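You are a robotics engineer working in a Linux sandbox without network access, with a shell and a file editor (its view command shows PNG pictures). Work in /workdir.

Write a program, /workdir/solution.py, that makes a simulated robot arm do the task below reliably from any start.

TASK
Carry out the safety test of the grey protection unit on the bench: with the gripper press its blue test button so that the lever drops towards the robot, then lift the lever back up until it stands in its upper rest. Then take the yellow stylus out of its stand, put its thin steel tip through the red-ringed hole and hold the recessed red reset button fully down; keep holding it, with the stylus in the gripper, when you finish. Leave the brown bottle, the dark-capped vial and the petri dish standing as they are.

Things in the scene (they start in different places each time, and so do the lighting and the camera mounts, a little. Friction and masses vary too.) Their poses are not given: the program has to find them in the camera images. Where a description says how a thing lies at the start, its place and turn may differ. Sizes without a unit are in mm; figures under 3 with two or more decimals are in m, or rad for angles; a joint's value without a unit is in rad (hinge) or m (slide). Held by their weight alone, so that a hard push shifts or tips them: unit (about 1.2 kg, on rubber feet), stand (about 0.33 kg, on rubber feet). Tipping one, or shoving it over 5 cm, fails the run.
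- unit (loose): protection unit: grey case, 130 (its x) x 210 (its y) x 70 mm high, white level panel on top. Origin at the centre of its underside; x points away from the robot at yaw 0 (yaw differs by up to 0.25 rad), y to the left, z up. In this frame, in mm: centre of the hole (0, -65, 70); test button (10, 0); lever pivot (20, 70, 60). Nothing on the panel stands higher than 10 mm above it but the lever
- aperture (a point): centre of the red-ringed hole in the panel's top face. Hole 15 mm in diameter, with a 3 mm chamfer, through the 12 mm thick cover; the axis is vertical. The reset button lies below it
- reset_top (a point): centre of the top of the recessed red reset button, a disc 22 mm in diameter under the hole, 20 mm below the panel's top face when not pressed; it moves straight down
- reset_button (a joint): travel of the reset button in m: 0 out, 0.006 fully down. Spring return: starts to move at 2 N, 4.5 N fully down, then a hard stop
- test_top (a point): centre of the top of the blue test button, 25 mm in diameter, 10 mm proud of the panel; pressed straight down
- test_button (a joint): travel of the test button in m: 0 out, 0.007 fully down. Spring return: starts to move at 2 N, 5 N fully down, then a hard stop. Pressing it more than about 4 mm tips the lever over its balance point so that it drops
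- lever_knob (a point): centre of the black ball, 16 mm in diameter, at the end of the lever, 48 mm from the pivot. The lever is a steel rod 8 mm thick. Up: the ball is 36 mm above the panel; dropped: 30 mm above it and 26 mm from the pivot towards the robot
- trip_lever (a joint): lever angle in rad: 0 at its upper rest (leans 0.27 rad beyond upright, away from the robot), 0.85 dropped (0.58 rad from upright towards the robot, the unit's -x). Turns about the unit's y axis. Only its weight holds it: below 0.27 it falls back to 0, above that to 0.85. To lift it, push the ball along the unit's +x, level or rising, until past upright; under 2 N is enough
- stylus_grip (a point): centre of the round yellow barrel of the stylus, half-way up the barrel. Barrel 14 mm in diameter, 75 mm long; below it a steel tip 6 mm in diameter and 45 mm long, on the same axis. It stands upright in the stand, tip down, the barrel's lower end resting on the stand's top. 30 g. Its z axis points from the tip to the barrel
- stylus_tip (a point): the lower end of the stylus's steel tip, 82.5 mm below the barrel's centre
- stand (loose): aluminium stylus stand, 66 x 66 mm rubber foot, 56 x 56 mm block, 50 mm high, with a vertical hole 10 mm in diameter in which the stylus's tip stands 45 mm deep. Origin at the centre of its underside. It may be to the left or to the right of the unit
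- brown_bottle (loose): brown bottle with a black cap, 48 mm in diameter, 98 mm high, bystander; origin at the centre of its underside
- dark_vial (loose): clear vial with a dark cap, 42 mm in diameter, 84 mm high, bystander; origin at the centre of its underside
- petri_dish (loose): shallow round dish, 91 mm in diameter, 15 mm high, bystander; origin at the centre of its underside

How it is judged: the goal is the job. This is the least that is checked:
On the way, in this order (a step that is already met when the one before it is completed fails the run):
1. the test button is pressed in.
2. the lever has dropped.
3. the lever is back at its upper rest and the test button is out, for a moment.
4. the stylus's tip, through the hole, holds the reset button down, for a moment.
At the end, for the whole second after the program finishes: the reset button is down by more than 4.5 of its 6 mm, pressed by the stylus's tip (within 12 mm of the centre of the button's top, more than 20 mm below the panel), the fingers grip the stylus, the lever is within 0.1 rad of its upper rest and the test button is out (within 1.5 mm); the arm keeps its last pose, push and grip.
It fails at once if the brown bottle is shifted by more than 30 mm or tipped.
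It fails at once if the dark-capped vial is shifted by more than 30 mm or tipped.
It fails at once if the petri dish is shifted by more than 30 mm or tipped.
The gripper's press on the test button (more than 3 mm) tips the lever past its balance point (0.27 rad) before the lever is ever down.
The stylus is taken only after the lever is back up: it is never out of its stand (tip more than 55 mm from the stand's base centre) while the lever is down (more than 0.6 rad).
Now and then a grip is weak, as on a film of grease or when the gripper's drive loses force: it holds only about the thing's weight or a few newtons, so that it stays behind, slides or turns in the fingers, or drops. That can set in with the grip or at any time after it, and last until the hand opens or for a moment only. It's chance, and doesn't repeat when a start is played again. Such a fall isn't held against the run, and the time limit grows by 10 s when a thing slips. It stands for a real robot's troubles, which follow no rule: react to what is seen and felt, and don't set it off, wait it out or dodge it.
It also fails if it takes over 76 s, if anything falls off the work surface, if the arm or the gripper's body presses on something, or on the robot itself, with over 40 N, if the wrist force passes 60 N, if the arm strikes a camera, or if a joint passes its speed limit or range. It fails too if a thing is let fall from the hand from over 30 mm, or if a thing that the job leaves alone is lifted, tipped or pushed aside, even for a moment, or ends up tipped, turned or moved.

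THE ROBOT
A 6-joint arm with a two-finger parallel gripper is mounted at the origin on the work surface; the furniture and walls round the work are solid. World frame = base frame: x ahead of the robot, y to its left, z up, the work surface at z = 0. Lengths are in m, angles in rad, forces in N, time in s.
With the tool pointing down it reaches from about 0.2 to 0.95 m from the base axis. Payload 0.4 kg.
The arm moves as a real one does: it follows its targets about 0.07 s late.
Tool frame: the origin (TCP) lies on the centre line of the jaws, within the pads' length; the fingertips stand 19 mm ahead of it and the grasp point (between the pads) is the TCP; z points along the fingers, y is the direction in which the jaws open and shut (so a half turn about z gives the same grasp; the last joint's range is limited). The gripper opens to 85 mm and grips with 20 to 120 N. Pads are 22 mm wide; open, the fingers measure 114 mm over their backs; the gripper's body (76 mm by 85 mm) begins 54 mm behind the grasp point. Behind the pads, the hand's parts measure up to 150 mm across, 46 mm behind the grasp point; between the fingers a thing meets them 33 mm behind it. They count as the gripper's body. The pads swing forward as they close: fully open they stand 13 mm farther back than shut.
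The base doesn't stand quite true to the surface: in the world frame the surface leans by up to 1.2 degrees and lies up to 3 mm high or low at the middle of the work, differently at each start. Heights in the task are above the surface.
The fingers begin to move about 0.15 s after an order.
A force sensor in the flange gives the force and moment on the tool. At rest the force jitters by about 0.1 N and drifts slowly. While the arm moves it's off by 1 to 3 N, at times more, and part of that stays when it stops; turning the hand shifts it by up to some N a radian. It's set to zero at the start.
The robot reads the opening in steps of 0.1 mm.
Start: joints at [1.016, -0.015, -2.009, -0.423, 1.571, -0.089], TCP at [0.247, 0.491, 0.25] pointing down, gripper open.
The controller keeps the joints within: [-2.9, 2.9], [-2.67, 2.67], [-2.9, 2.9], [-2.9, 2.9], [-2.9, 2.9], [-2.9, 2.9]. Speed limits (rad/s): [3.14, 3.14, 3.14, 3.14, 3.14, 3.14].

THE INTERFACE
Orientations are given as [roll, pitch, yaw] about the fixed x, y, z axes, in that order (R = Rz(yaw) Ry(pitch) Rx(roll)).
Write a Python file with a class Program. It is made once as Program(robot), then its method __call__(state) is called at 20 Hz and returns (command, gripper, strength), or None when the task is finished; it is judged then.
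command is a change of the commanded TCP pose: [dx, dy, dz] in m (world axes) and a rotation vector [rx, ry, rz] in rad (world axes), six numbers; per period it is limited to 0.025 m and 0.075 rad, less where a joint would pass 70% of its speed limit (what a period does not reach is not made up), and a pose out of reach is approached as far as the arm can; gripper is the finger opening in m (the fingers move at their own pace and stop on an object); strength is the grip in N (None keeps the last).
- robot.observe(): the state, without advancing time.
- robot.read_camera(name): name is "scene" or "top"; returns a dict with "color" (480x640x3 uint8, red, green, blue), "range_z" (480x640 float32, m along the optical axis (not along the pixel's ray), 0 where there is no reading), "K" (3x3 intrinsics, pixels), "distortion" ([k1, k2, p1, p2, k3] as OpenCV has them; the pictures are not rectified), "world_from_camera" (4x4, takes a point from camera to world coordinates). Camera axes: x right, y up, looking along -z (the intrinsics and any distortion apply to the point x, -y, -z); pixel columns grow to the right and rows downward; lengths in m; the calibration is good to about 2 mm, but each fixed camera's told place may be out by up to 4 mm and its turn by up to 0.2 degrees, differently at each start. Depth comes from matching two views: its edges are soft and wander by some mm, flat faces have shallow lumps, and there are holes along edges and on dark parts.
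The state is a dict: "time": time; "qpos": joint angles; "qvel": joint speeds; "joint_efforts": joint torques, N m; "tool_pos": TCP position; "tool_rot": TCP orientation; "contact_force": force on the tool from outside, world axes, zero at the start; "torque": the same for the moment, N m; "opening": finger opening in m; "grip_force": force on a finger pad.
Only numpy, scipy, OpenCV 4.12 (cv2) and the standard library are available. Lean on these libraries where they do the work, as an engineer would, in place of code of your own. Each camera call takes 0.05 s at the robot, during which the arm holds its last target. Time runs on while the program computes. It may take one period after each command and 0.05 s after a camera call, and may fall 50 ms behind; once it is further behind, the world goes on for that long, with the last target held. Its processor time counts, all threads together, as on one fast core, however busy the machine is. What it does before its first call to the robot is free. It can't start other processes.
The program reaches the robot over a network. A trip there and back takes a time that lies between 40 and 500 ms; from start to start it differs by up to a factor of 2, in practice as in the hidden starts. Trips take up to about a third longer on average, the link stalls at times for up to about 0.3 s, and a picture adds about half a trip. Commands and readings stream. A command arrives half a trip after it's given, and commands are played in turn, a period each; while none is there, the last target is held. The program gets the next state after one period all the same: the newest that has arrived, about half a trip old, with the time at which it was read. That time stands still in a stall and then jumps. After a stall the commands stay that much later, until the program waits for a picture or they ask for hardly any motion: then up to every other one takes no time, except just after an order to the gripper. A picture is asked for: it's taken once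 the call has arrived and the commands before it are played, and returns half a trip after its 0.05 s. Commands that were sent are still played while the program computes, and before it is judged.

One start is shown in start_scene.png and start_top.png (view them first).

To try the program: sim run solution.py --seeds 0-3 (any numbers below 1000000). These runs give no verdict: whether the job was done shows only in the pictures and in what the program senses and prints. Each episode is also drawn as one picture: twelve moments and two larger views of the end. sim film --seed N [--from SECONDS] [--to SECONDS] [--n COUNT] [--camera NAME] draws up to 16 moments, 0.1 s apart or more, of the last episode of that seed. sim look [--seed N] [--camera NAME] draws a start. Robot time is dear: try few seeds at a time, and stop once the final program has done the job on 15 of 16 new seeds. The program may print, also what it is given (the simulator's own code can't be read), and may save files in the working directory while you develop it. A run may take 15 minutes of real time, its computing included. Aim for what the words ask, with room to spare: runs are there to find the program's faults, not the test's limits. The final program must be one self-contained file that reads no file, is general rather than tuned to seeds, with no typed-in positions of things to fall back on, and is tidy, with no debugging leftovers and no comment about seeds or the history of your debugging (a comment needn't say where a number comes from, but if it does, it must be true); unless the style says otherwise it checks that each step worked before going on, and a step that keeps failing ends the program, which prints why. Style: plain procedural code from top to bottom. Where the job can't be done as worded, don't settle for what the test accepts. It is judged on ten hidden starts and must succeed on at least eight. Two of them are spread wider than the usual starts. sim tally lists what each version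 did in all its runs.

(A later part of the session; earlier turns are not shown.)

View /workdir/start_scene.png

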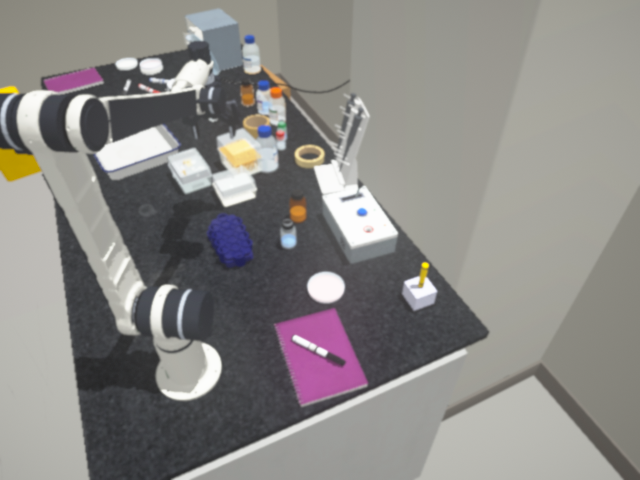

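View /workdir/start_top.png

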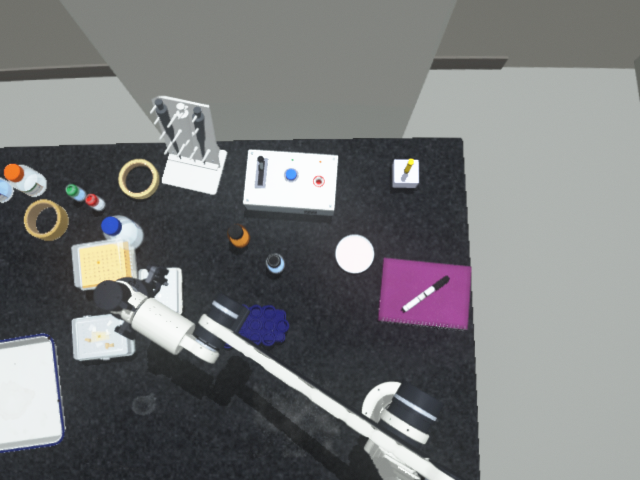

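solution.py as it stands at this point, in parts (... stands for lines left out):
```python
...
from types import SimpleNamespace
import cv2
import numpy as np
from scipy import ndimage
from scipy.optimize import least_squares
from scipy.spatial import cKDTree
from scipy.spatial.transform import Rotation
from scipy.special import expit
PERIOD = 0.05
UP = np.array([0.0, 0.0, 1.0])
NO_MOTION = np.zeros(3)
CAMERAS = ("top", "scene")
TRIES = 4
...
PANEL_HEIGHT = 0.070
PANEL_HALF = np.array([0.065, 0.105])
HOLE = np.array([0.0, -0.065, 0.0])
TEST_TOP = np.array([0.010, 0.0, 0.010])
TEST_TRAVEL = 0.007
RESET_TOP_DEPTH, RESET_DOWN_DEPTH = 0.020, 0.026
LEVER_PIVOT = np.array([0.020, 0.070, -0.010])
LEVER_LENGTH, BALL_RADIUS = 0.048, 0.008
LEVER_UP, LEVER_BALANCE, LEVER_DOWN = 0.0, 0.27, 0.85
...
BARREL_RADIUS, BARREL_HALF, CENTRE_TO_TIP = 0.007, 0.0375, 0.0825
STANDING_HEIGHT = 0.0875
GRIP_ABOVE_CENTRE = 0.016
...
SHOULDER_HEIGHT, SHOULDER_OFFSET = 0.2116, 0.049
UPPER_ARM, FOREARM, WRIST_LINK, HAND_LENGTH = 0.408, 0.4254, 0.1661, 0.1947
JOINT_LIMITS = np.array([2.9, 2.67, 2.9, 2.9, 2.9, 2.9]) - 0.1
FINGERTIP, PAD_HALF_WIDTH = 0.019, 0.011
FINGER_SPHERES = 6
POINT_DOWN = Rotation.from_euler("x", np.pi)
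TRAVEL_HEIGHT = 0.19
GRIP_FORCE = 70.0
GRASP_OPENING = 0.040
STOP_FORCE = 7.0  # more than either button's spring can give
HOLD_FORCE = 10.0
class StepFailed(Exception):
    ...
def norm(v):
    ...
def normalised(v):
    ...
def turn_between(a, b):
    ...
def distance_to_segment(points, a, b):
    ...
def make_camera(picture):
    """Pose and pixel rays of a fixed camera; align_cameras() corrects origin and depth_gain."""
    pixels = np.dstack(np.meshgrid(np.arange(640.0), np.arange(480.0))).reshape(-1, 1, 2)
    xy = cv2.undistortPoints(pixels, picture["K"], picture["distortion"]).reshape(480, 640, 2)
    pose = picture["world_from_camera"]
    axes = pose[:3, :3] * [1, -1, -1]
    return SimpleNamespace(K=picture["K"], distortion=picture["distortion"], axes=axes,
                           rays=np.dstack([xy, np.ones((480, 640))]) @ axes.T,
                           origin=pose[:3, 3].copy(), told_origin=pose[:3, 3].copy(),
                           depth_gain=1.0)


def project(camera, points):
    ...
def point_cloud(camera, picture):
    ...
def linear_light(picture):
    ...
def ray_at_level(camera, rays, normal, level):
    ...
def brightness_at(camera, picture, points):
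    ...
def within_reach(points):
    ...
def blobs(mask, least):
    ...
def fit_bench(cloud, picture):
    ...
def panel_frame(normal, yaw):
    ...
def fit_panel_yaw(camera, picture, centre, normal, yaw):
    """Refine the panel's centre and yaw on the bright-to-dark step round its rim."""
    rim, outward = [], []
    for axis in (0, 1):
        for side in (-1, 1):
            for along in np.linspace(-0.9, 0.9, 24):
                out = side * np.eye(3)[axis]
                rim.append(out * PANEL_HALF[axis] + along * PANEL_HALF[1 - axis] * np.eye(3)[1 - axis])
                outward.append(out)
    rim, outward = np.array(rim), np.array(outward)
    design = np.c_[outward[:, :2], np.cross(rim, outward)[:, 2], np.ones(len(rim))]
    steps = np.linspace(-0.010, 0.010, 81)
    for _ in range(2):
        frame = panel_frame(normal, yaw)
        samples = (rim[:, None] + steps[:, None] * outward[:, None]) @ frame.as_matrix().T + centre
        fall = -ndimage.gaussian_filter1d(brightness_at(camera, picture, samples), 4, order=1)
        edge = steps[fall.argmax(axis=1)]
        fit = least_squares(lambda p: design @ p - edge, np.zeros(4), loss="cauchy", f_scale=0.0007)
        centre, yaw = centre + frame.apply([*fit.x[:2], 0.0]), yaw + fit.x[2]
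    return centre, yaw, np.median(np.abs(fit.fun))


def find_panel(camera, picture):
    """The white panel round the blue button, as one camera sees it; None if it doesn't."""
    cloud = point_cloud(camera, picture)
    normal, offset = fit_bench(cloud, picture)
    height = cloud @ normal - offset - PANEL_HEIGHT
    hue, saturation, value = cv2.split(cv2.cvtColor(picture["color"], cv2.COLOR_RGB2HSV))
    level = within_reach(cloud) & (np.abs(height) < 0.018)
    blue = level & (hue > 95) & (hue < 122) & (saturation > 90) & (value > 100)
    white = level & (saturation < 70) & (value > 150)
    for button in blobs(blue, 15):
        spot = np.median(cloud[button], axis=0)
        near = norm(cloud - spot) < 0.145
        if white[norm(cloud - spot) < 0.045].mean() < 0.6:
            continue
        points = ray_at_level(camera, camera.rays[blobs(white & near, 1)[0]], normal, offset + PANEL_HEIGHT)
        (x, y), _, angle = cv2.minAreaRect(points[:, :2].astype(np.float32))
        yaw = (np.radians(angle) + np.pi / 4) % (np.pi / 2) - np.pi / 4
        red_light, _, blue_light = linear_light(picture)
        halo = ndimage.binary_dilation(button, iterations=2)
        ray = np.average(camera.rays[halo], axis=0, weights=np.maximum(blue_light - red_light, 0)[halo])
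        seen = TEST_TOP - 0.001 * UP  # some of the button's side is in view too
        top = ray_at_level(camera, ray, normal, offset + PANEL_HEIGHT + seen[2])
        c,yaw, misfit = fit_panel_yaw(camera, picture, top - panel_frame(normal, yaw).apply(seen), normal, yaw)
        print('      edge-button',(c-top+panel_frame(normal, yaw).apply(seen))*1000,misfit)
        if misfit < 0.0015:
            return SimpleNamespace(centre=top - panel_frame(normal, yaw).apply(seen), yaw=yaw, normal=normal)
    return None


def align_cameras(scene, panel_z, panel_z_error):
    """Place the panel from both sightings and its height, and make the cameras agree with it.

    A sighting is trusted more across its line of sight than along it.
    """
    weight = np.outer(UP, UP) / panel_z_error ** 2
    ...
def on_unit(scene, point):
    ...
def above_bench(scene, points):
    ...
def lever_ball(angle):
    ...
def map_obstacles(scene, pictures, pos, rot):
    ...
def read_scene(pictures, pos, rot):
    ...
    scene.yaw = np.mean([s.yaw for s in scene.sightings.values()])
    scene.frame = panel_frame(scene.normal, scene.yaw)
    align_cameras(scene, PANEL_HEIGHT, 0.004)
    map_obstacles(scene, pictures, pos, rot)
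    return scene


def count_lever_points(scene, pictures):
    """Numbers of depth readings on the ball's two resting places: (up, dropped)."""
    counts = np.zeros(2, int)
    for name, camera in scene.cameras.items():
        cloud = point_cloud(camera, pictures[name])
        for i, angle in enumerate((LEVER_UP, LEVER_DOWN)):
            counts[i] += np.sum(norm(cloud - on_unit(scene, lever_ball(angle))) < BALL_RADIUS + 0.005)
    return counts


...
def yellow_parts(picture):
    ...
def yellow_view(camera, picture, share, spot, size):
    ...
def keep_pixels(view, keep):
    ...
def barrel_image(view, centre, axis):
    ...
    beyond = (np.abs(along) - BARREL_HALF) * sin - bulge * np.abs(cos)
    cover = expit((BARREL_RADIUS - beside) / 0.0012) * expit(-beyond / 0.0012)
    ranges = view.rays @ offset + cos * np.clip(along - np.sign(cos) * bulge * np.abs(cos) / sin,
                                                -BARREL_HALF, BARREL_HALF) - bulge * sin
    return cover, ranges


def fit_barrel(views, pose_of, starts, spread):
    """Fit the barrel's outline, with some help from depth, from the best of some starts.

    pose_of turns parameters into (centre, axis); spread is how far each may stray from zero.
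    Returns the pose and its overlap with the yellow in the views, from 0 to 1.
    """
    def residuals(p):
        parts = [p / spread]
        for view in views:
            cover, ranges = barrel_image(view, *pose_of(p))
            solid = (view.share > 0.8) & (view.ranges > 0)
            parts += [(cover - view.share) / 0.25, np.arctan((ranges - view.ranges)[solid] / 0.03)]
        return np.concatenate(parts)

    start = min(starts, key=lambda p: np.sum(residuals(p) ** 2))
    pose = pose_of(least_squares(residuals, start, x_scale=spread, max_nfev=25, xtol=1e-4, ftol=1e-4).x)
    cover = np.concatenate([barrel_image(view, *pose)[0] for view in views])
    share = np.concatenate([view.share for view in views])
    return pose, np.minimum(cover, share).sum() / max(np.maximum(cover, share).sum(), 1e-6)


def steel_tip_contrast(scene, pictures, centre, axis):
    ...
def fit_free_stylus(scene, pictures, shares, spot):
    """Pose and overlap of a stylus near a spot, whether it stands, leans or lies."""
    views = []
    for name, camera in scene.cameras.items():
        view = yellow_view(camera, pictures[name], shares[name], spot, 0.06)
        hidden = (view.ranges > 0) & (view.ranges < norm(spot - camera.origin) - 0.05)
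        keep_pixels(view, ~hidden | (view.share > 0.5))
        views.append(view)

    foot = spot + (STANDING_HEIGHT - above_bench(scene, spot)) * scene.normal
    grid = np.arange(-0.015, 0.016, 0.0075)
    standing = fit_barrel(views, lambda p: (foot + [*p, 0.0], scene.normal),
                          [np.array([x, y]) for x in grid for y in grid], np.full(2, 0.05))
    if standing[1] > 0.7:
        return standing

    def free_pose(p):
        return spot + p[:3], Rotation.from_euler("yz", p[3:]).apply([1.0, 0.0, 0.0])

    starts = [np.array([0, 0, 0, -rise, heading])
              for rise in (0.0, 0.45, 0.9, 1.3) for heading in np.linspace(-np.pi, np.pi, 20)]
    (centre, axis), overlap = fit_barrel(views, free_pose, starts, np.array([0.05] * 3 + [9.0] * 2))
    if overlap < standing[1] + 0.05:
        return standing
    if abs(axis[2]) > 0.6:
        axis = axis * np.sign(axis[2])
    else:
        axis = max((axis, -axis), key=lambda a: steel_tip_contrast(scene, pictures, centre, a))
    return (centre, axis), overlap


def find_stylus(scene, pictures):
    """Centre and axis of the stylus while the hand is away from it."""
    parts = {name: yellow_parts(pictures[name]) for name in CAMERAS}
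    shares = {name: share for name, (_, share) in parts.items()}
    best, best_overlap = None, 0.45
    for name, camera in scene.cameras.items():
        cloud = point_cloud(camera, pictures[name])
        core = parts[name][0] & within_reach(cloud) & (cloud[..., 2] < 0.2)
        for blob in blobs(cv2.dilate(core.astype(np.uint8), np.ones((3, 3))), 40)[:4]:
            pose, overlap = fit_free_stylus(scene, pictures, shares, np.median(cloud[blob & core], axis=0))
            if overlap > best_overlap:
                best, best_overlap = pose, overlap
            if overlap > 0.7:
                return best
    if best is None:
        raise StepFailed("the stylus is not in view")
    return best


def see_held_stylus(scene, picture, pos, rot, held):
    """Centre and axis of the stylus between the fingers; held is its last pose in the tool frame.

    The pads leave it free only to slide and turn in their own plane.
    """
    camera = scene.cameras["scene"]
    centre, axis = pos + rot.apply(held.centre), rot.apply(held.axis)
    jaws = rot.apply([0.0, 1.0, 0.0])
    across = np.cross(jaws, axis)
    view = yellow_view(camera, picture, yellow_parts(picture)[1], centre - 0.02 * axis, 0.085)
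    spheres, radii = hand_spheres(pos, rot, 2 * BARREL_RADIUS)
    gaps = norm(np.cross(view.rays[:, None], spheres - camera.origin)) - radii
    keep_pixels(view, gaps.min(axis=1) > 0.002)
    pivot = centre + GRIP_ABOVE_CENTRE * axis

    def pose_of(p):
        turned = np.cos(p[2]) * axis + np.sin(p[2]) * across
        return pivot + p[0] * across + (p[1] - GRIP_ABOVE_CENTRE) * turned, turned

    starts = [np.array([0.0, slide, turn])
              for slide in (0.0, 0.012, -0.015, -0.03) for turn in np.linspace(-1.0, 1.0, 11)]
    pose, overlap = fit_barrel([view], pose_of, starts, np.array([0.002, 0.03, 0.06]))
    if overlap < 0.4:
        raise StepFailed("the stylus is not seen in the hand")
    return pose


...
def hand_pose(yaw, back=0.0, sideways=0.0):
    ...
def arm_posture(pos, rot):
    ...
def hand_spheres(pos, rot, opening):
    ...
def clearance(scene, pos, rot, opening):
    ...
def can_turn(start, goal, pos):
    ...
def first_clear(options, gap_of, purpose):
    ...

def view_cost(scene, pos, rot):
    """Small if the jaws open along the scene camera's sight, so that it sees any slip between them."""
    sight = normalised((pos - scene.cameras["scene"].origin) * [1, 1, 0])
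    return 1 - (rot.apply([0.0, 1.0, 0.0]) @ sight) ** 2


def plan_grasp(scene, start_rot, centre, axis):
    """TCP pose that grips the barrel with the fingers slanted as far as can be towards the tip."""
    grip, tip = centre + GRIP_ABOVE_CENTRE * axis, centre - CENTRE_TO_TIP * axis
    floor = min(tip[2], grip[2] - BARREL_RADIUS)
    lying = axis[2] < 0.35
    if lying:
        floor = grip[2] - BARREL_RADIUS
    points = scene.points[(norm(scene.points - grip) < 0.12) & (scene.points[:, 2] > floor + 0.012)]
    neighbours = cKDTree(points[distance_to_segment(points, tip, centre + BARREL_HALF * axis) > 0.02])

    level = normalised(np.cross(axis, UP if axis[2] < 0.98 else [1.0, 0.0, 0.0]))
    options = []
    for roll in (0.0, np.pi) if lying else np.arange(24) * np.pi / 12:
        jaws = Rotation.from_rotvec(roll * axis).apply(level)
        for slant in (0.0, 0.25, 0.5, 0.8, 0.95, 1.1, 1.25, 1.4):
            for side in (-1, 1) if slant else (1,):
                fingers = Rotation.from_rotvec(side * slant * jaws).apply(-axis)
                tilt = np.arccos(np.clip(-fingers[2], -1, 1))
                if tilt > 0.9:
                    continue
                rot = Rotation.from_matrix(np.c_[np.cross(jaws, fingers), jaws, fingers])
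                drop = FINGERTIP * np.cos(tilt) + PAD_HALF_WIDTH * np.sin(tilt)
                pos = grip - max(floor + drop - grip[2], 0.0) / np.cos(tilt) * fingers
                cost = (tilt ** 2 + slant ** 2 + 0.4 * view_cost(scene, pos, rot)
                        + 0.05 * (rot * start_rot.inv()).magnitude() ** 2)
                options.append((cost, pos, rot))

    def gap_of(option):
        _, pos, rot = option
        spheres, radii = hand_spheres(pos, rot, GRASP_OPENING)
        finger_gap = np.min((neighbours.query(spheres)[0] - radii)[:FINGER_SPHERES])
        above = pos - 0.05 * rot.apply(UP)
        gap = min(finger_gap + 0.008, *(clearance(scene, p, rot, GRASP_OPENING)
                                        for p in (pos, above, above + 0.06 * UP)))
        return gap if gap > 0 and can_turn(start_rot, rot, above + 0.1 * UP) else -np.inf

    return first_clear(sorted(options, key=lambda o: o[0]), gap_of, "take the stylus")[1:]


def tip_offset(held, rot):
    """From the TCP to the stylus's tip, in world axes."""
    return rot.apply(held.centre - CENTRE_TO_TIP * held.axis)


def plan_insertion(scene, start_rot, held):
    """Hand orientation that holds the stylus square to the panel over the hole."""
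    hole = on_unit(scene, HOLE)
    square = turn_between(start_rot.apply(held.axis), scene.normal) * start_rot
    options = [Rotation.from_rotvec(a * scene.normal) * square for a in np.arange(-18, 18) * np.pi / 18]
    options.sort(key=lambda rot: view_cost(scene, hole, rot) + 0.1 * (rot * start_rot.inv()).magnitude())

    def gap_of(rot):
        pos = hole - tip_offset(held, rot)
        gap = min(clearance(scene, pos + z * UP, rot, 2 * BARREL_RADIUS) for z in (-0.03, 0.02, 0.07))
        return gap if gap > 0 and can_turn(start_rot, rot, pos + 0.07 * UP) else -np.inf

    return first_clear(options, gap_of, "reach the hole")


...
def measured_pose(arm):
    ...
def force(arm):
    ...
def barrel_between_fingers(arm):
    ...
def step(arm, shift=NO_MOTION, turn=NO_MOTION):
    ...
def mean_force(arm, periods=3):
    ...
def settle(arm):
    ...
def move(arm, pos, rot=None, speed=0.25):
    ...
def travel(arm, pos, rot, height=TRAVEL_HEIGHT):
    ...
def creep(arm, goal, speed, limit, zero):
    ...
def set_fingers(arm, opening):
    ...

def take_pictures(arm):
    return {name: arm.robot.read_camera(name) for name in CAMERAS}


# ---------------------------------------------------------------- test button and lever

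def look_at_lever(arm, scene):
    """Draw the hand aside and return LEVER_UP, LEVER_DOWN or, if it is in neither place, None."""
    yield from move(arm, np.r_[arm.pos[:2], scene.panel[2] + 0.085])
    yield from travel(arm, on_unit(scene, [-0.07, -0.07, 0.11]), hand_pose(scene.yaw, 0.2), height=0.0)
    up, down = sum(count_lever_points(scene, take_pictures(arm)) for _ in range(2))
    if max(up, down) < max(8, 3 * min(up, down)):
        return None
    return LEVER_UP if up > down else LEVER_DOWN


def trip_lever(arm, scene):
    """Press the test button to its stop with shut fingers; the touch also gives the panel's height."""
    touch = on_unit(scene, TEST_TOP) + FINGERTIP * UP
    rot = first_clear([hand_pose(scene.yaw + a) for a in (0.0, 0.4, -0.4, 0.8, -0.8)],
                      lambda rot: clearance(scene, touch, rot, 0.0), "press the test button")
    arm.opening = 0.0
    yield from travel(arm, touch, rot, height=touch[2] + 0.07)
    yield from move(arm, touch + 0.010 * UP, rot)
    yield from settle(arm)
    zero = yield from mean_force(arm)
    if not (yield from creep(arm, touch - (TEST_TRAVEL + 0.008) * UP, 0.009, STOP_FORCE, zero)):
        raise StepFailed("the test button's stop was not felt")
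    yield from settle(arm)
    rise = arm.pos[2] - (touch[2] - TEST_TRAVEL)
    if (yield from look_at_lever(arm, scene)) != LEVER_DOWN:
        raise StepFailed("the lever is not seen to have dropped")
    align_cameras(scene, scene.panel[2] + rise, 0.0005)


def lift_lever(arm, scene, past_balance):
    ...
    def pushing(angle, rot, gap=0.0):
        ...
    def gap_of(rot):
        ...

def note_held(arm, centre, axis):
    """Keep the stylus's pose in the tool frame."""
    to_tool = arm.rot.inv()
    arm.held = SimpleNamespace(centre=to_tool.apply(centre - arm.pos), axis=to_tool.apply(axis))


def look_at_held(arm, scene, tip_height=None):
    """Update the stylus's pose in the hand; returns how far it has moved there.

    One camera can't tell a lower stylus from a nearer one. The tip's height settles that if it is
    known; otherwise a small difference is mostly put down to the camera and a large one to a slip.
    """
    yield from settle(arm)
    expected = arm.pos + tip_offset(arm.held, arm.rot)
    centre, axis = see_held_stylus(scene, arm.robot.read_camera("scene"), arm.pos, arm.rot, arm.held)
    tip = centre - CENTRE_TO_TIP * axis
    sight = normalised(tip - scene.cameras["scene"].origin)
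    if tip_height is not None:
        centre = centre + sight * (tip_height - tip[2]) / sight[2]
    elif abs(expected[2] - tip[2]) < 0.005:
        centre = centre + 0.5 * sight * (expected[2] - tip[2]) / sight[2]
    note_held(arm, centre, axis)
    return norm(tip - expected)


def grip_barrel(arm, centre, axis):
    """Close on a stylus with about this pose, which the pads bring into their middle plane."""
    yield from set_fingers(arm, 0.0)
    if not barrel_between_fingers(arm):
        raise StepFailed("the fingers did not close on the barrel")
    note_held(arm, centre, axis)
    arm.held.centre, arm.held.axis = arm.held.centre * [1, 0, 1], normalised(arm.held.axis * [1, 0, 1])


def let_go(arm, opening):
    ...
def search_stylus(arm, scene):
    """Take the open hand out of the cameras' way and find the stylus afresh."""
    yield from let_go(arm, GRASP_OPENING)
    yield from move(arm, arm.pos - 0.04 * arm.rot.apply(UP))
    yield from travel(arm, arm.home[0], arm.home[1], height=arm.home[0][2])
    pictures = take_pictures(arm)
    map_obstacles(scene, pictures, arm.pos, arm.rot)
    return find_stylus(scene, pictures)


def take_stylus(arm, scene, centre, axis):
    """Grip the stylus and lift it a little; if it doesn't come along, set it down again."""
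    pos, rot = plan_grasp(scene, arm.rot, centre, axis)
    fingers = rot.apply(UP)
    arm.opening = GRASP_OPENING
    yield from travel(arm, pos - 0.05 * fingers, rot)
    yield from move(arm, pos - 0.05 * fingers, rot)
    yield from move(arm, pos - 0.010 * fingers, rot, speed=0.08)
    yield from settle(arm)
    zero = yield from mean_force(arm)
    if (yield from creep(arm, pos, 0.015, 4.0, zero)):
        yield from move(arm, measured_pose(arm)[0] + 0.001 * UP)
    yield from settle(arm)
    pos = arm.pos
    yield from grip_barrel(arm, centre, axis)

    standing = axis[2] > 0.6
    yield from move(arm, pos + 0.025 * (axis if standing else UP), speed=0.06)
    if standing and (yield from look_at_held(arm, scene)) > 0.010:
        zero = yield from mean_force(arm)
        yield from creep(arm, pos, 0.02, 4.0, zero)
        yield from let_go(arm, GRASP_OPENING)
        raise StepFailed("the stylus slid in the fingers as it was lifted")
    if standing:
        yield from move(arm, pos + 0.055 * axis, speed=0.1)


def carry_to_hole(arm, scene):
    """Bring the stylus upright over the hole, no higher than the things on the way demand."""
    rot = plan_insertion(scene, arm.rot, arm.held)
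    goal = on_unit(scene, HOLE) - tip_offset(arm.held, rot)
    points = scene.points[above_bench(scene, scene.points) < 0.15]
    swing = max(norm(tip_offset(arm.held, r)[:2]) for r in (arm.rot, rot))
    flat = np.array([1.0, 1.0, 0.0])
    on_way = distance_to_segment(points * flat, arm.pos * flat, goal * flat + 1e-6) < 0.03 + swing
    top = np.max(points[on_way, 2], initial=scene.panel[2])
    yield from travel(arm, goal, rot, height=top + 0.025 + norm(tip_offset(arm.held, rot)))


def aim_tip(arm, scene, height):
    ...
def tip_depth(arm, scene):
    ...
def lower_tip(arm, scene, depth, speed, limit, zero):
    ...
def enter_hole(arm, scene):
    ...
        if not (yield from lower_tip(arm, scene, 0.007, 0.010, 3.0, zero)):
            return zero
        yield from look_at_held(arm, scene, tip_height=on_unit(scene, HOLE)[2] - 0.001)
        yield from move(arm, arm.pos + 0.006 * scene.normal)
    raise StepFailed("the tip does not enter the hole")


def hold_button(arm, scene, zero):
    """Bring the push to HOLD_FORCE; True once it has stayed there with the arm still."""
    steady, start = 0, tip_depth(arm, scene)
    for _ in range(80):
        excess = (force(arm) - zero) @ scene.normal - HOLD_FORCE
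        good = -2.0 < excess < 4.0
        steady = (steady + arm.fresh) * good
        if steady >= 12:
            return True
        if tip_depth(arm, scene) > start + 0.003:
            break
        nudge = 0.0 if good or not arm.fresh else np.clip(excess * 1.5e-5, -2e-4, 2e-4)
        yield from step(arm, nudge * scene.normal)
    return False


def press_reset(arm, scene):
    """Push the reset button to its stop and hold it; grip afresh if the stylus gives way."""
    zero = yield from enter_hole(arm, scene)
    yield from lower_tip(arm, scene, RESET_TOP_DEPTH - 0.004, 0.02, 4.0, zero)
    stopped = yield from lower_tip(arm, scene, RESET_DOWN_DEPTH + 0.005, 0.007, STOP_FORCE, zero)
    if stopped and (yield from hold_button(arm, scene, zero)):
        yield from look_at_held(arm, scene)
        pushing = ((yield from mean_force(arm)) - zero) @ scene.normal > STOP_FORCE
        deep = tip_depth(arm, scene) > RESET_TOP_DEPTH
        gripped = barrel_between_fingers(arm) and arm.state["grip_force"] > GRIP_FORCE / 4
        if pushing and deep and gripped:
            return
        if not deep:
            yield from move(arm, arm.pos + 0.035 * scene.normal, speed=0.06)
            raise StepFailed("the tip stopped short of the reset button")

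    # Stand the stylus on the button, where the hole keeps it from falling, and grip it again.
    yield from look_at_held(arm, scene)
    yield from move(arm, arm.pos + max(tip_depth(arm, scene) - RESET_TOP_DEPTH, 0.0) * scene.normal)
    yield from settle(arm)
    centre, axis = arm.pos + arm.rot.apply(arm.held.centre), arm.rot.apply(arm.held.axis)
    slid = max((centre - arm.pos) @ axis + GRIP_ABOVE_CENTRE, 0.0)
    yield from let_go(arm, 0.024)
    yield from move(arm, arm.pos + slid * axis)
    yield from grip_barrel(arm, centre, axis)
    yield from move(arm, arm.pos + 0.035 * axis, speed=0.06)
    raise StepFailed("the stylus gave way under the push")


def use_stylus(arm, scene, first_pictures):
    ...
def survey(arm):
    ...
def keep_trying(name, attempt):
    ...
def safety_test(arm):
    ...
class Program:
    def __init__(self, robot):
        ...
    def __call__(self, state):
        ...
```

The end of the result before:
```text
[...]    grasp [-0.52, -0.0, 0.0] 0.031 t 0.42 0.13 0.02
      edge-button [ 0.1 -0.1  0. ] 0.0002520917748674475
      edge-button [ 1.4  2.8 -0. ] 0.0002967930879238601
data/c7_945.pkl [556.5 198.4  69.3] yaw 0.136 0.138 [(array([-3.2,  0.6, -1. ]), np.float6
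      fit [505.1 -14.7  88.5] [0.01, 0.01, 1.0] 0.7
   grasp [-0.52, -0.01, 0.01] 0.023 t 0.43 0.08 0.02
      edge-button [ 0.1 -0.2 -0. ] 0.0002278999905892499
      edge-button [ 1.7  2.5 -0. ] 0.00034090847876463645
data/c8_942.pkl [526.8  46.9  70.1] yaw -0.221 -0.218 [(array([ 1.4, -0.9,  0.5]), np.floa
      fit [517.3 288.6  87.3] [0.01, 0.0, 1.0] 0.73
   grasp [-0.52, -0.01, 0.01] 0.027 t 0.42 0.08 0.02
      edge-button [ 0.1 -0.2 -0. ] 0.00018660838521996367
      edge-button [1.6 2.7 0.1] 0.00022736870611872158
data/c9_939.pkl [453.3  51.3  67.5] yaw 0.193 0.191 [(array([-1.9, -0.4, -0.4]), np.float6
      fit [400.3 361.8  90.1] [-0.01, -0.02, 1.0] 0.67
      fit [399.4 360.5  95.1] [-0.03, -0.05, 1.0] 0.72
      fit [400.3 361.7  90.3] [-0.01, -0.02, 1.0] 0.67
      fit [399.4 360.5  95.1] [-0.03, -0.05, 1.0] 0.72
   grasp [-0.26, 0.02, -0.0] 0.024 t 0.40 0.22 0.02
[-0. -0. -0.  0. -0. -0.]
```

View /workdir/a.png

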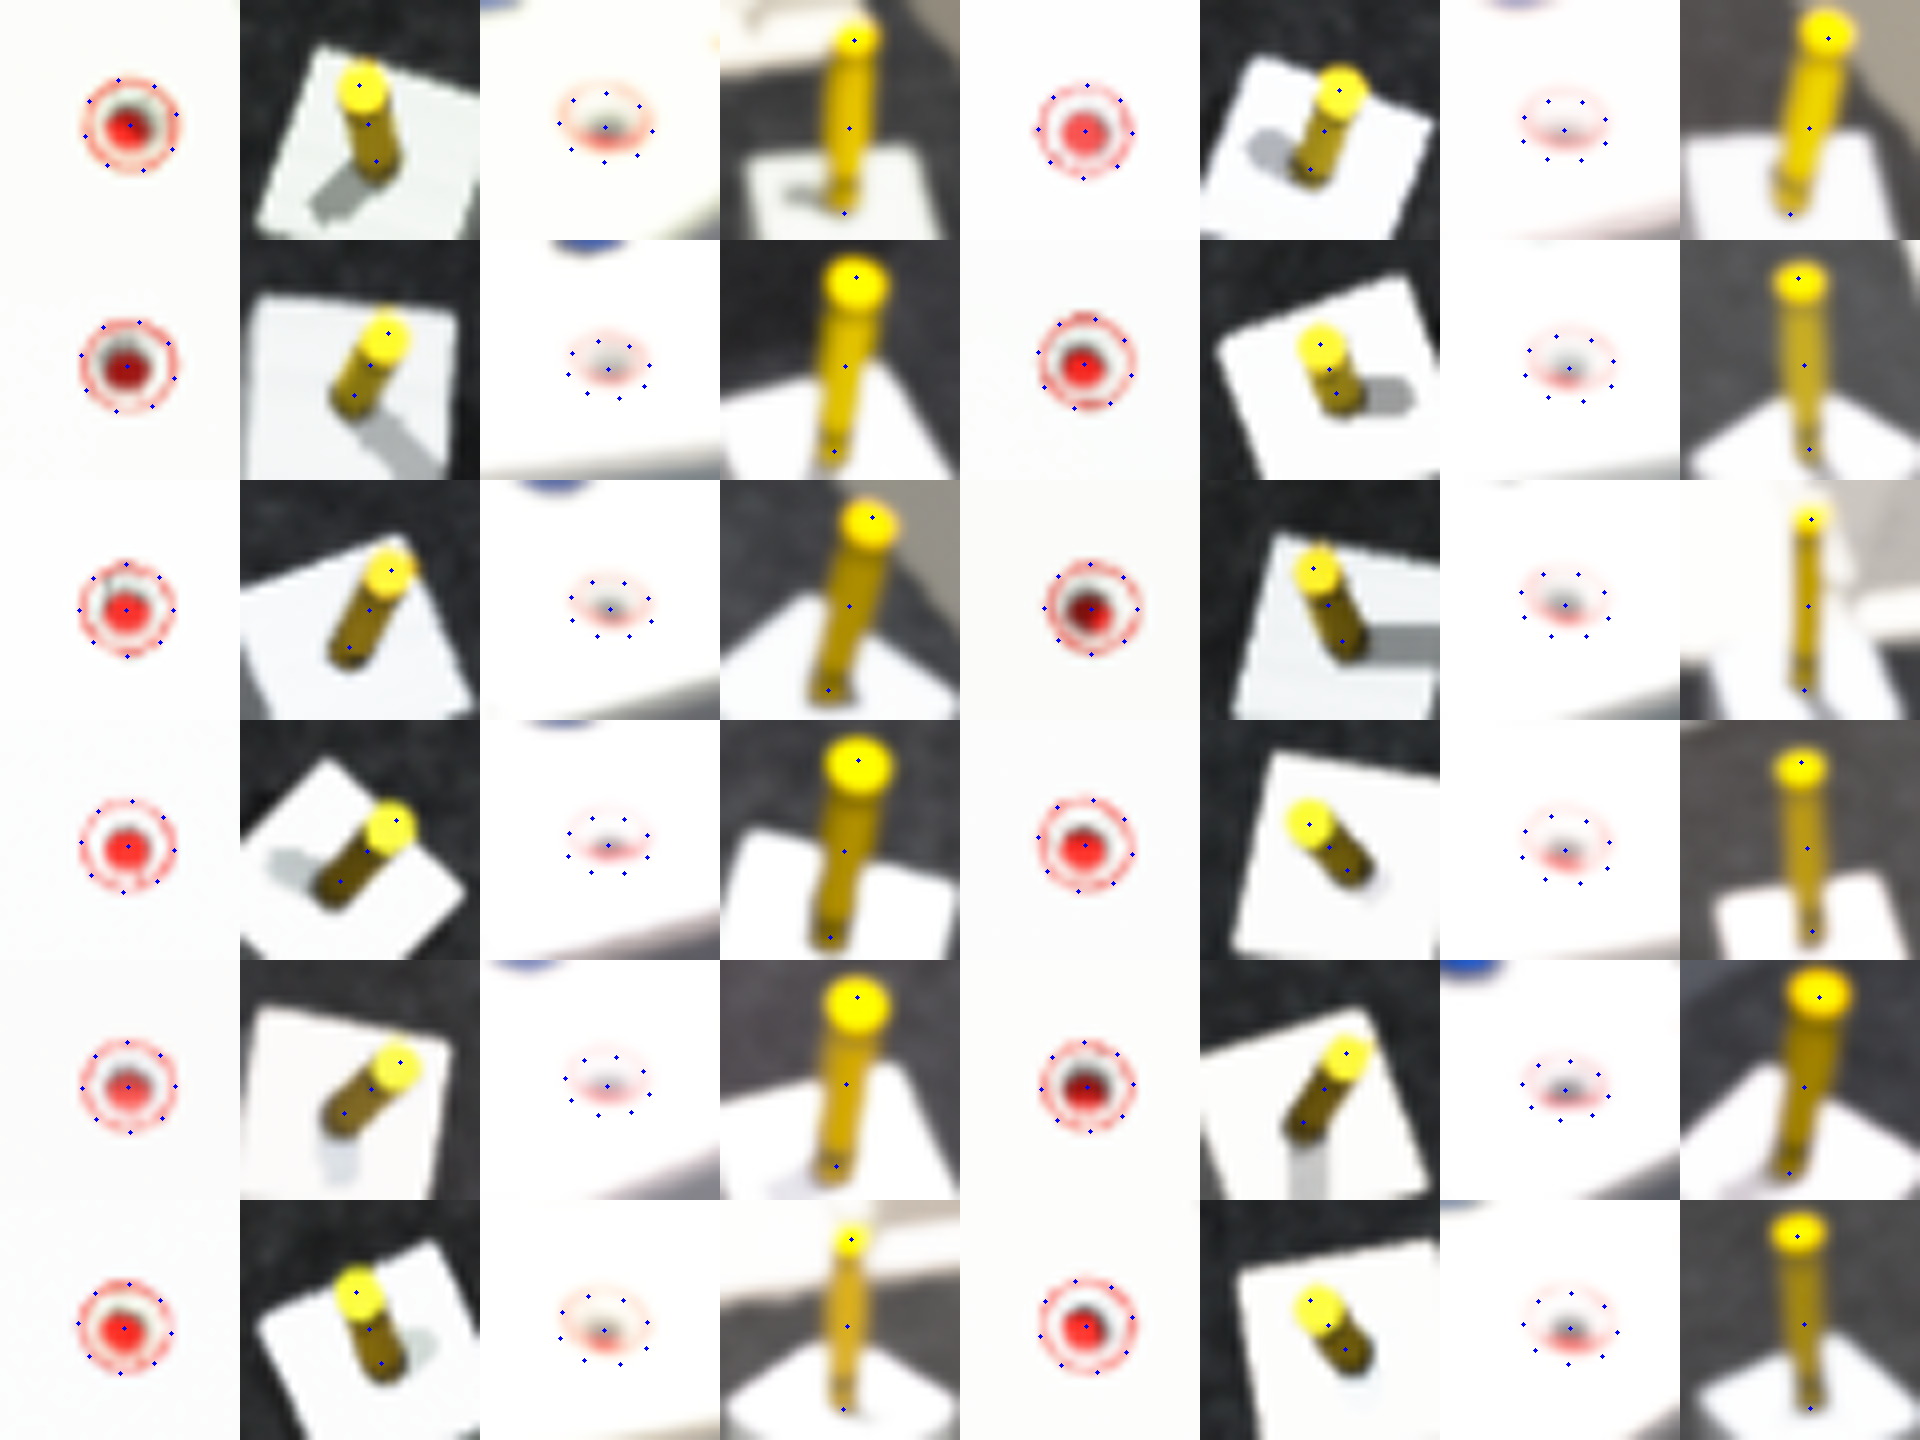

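```bash
cd /workdir; python3 - <<'E'
s=open('solution.py').read()
a=s.index('        (x, y), _, angle');b=s.index('    return None\n\n\ndef align')
s=s[:a]+'''        angle = np.radians(cv2.minAreaRect(points[:, :2].astype(np.float32))[2])
        yaw = (angle + np.pi / 4) % (np.pi / 2) - np.pi / 4
        red_light, _, blue_light = linear_light(picture)
        halo = ndimage.binary_dilation(button, iterations=2)
        ray = np.average(camera.rays[halo], axis=0, weights=np.maximum(blue_light - red_light, 0)[halo])
        # Seen at a slant, the button shows its side, which lowers the middle of the blue patch.
        seen = TEST_TOP * [1, 1, 1 - 0.48 * norm(np.cross(normalised(ray), normal))]
        middle = ray_at_level(camera, ray, normal, offset + PANEL_HEIGHT + seen[2])
        yaw, misfit = fit_panel_yaw(camera, picture, middle - panel_frame(normal, yaw).apply(seen), normal, yaw)
        if misfit < 0.0015:
            return SimpleNamespace(centre=middle - panel_frame(normal, yaw).apply(seen), yaw=yaw, normal=normal)
'''+s[b:]
s=s.replace("return centre, yaw, np.median(np.abs(fit.fun))","return yaw, np.median(np.abs(fit.fun))").replace("Refine the panel's centre and yaw on the bright-to-dark step round its rim.","Refine the panel's yaw on the bright-to-dark step round its rim; also gives the misfit.")
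s=s.replace("standing[1] > 0.7","standing[1] > 0.58").replace("if overlap > 0.7:","if overlap > 0.58:")
open('solution.py','w').write(s)
E
cat > tail.py <<'E'

# ======== dev harness
import pickle, os, sys, inspect
np.set_printoptions(precision=1, suppress=True, linewidth=200)
G=globals(); LOG=dict(st=[],held=[],pics=[],ev=[]); A=[None]
def say(*a): print('%5.1f'%A[0].state['time'],*a)
def wrap_gen(name,show):
    f=G[name]
    def g(*a,**k):
        r=yield from f(*a,**k)
        show(r,*a,**k); return r
    G[name]=g
def wrap(name,show):
    f=G[name]
    def g(*a,**k):
        r=f(*a,**k); show(r,*a,**k); return r
    G[name]=g
eul=lambda r:(r*POINT_DOWN).as_euler('ZXY').round(2).tolist()
def _al(r,sc,z,e): LOG['scene']=sc; say('panel',sc.panel*1000,'yaw %.2f'%sc.yaw)
wrap('align_cameras',_al)
wrap_gen('look_at_lever',lambda r,*a:say('lever',r,CNT[-2:]))
CNT=[];wrap('count_lever_points',lambda r,*a:CNT.append(r.tolist()))
wrap('find_stylus',lambda r,sc,p:(say('stylus',r[0]*1000,r[1].round(2).tolist(),'ov %.2f'%OV[-1]),LOG['pics'].append((p,r))))
OV=[];wrap('fit_barrel',lambda r,*a:OV.append(r[1]))
wrap('plan_grasp',lambda r,sc,*a:say('grasp',eul(r[1]),'clear %.0f'%(1000*clearance(sc,*r,.04))))
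wrap('plan_insertion',lambda r,*a:say('insert',eul(r)))
wrap('see_held_stylus',lambda r,sc,pic,pos,rot,held:LOG['held'].append((pic,pos,rot,held,r)))
wrap_gen('look_at_held',lambda r,arm,sc,**k:say('held moved %.1f'%(r*1000),'raw tip',(arm.rot.inv().apply(LOG['held'][-1][-1][0]-CENTRE_TO_TIP*LOG['held'][-1][-1][1]-arm.pos))*1000,'ov %.2f'%OV[-1],'depth %.1f'%(1000*tip_depth(arm,sc)),'grip %.0f'%arm.state['grip_force']))
wrap_gen('creep',lambda r,arm,goal,sp,lim,zero:(r or lim>=7) and say('creep',r,'left %.1f'%(1000*norm(goal-arm.state['tool_pos'])),'F',force(arm)-zero))
wrap_gen('grip_barrel',lambda r,arm,*a:say('gripped %.1f'%(arm.state['opening']*1000),'tip',(arm.held.centre-CENTRE_TO_TIP*arm.held.axis)*1000,'dF',force(arm)-LOG['st'][-16][0]['contact_force']))
wrap_gen('hold_button',lambda r,arm,sc,zero:say('hold',r,'F',force(arm)-zero,'depth %.1f'%(1000*tip_depth(arm,sc))))
Base=Program
FAULT=None
class Program(Base):
    def __init__(s,r): Base.__init__(s,r); A[0]=s.arm
    def __call__(s,st):
        o=Base.__call__(s,st)
        LOG['st'].append((st,s.arm.pos.copy(),s.arm.opening))
        if o is None:
            LOG['end']=take_pictures(s.arm); say('end',os.getpid(),'lever pts',count_lever_points(LOG['scene'],LOG['end']))
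            pickle.dump(LOG,open('/workdir/ex/r%d.pkl'%os.getpid(),'wb'))
        elif FAULT: o=FAULT(s.arm,o)
        return o
E
cat solution.py tail.py > dev.py; sim run dev.py --seeds 0-2
```

```text
seed 0: ran (31.2 s, 0.45 s of it while the program computed)
  peaks (forces smoothed over 0.04 s; joint_speed as a share of its limit): {'wrist_N': 16.2, 'joint_speed': 0.24}
  printed:
      0.0 panel [522.3  80.7  72.1] yaw -0.24
      6.2 creep True left 7.9 F [-3.7 -1.   8.4]
      7.9 lever 0.85 [[0, 52], [0, 41]]
      7.9 panel [522.4  80.7  71.7] yaw -0.24
     14.2 lever 0.0 [[47, 3], [43, 1]]
     14.2 stylus [424.8 311.1  92.6] [0.0, -0.01, 1.0] ov 0.72
     14.2 grasp [-0.26, 0.01, 0.26] clear 23
     19.2 gripped 11.2 tip [24.3  0.  95.7] dF [0.3 0.5 0.6]
     19.9 held moved 5.2 raw tip [22.3 -0.  91. ] ov 0.79 depth 35.1 grip 68
     20.4 insert [-0.61, 0.01, 0.25]
     23.0 held moved 1.7 raw tip [22.7  0.  92.5] ov 0.73 depth -85.4 grip 68
     24.1 held moved 1.4 raw tip [21.1  0.9 91.7] ov 0.67 depth -10.5 grip 68
     28.2 creep True left 9.2 F [-1.6 -0.4  7.1]
     29.1 hold True F [-1.9 -0.2  9.4] depth 21.9
     29.4 held moved 0.5 raw tip [21.5  0.7 92.3] ov 0.69 depth 22.1 grip 69
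    done: the stylus holds the reset button down
     29.6 end 1209 lever pts [47  2]
seed 1: ran (22.44 s, 0.39 s of it while the program computed)
  peaks (forces smoothed over 0.04 s; joint_speed as a share of its limit): {'wrist_N': 26.13, 'joint_speed': 0.25}
  printed:
      0.0 panel [486.9  79.4  67. ] yaw 0.22
      5.8 creep True left 10.0 F [-2.9  0.5  7.8]
    tripping the lever, try 1: the hand ran into something
     10.6 creep True left 9.9 F [-4.5 -0.1  9. ]
    tripping the lever, try 2: the hand ran into something
     15.3 creep True left 9.9 F [-6.3 -0.8 10.8]
    tripping the lever, try 3: the hand ran into something
     20.1 creep True left 9.9 F [-6.3 -1.2 10.3]
    tripping the lever, try 4: the hand ran into something
    stopped: tripping the lever failed 4 times
     20.8 end 1212 lever pts [ 1 36]
seed 2: ran (42.1 s, 0.42 s of it while the program computed)
  peaks (forces smoothed over 0.04 s; joint_speed as a share of its limit): {'wrist_N': 32.76, 'joint_speed': 0.37}
  printed:
      0.0 panel [523.6  82.4  69.5] yaw -0.04
      6.3 creep True left 7.3 F [-5.8 -1.6 11. ]
    tripping the lever, try 1: the hand ran into something
     11.4 creep True left 7.2 F [-4.3 -0.7 10. ]
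    tripping the lever, try 2: the hand ran into something
     16.5 creep True left 7.3 F [-4.2 -0.3  8.1]
     18.4 lever 0.85 [[0, 31], [1, 30]]
     18.4 panel [523.9  82.6  68.6] yaw -0.04
     24.8 lever 0.0 [[22, 0], [20, 0]]
     24.8 stylus [533.2 333.7  90.4] [-0.0, -0.02, 1.0] ov 0.70
     24.8 grasp [-0.52, 0.02, 0.0] clear 24
     30.4 gripped 11.2 tip [ 0.  0. 99.] dF [-2.2 -1.3  2.8]
     31.2 held moved 5.9 raw tip [-0.1 -0.  93.1] ov 0.77 depth 34.3 grip 68
     31.8 insert [-0.52, 0.02, 0.0]
     34.4 held moved 2.4 raw tip [-0.6 -0.  95.5] ov 0.79 depth -82.9 grip 68
     35.6 held moved 1.9 raw tip [-1.   1.3 92.4] ov 0.68 depth -10.5 grip 68
     39.4 creep True left 10.6 F [-1.6 -0.7  7.7]
     40.0 hold True F [-2.4 -0.7  9.3] depth 20.6
     40.2 held moved 1.0 raw tip [-1.3  0.4 94.2] ov 0.72 depth 21.0 grip 69
    done: the stylus holds the reset button down
     40.5 end 1214 lever pts [37  0]
seed 0 drawn, picture: /workdir/pics/film_16_0.png
seed 1 drawn, picture: /workdir/pics/film_16_1.png
seed 2 drawn, picture: /workdir/pics/film_16_2.png
3 run
```

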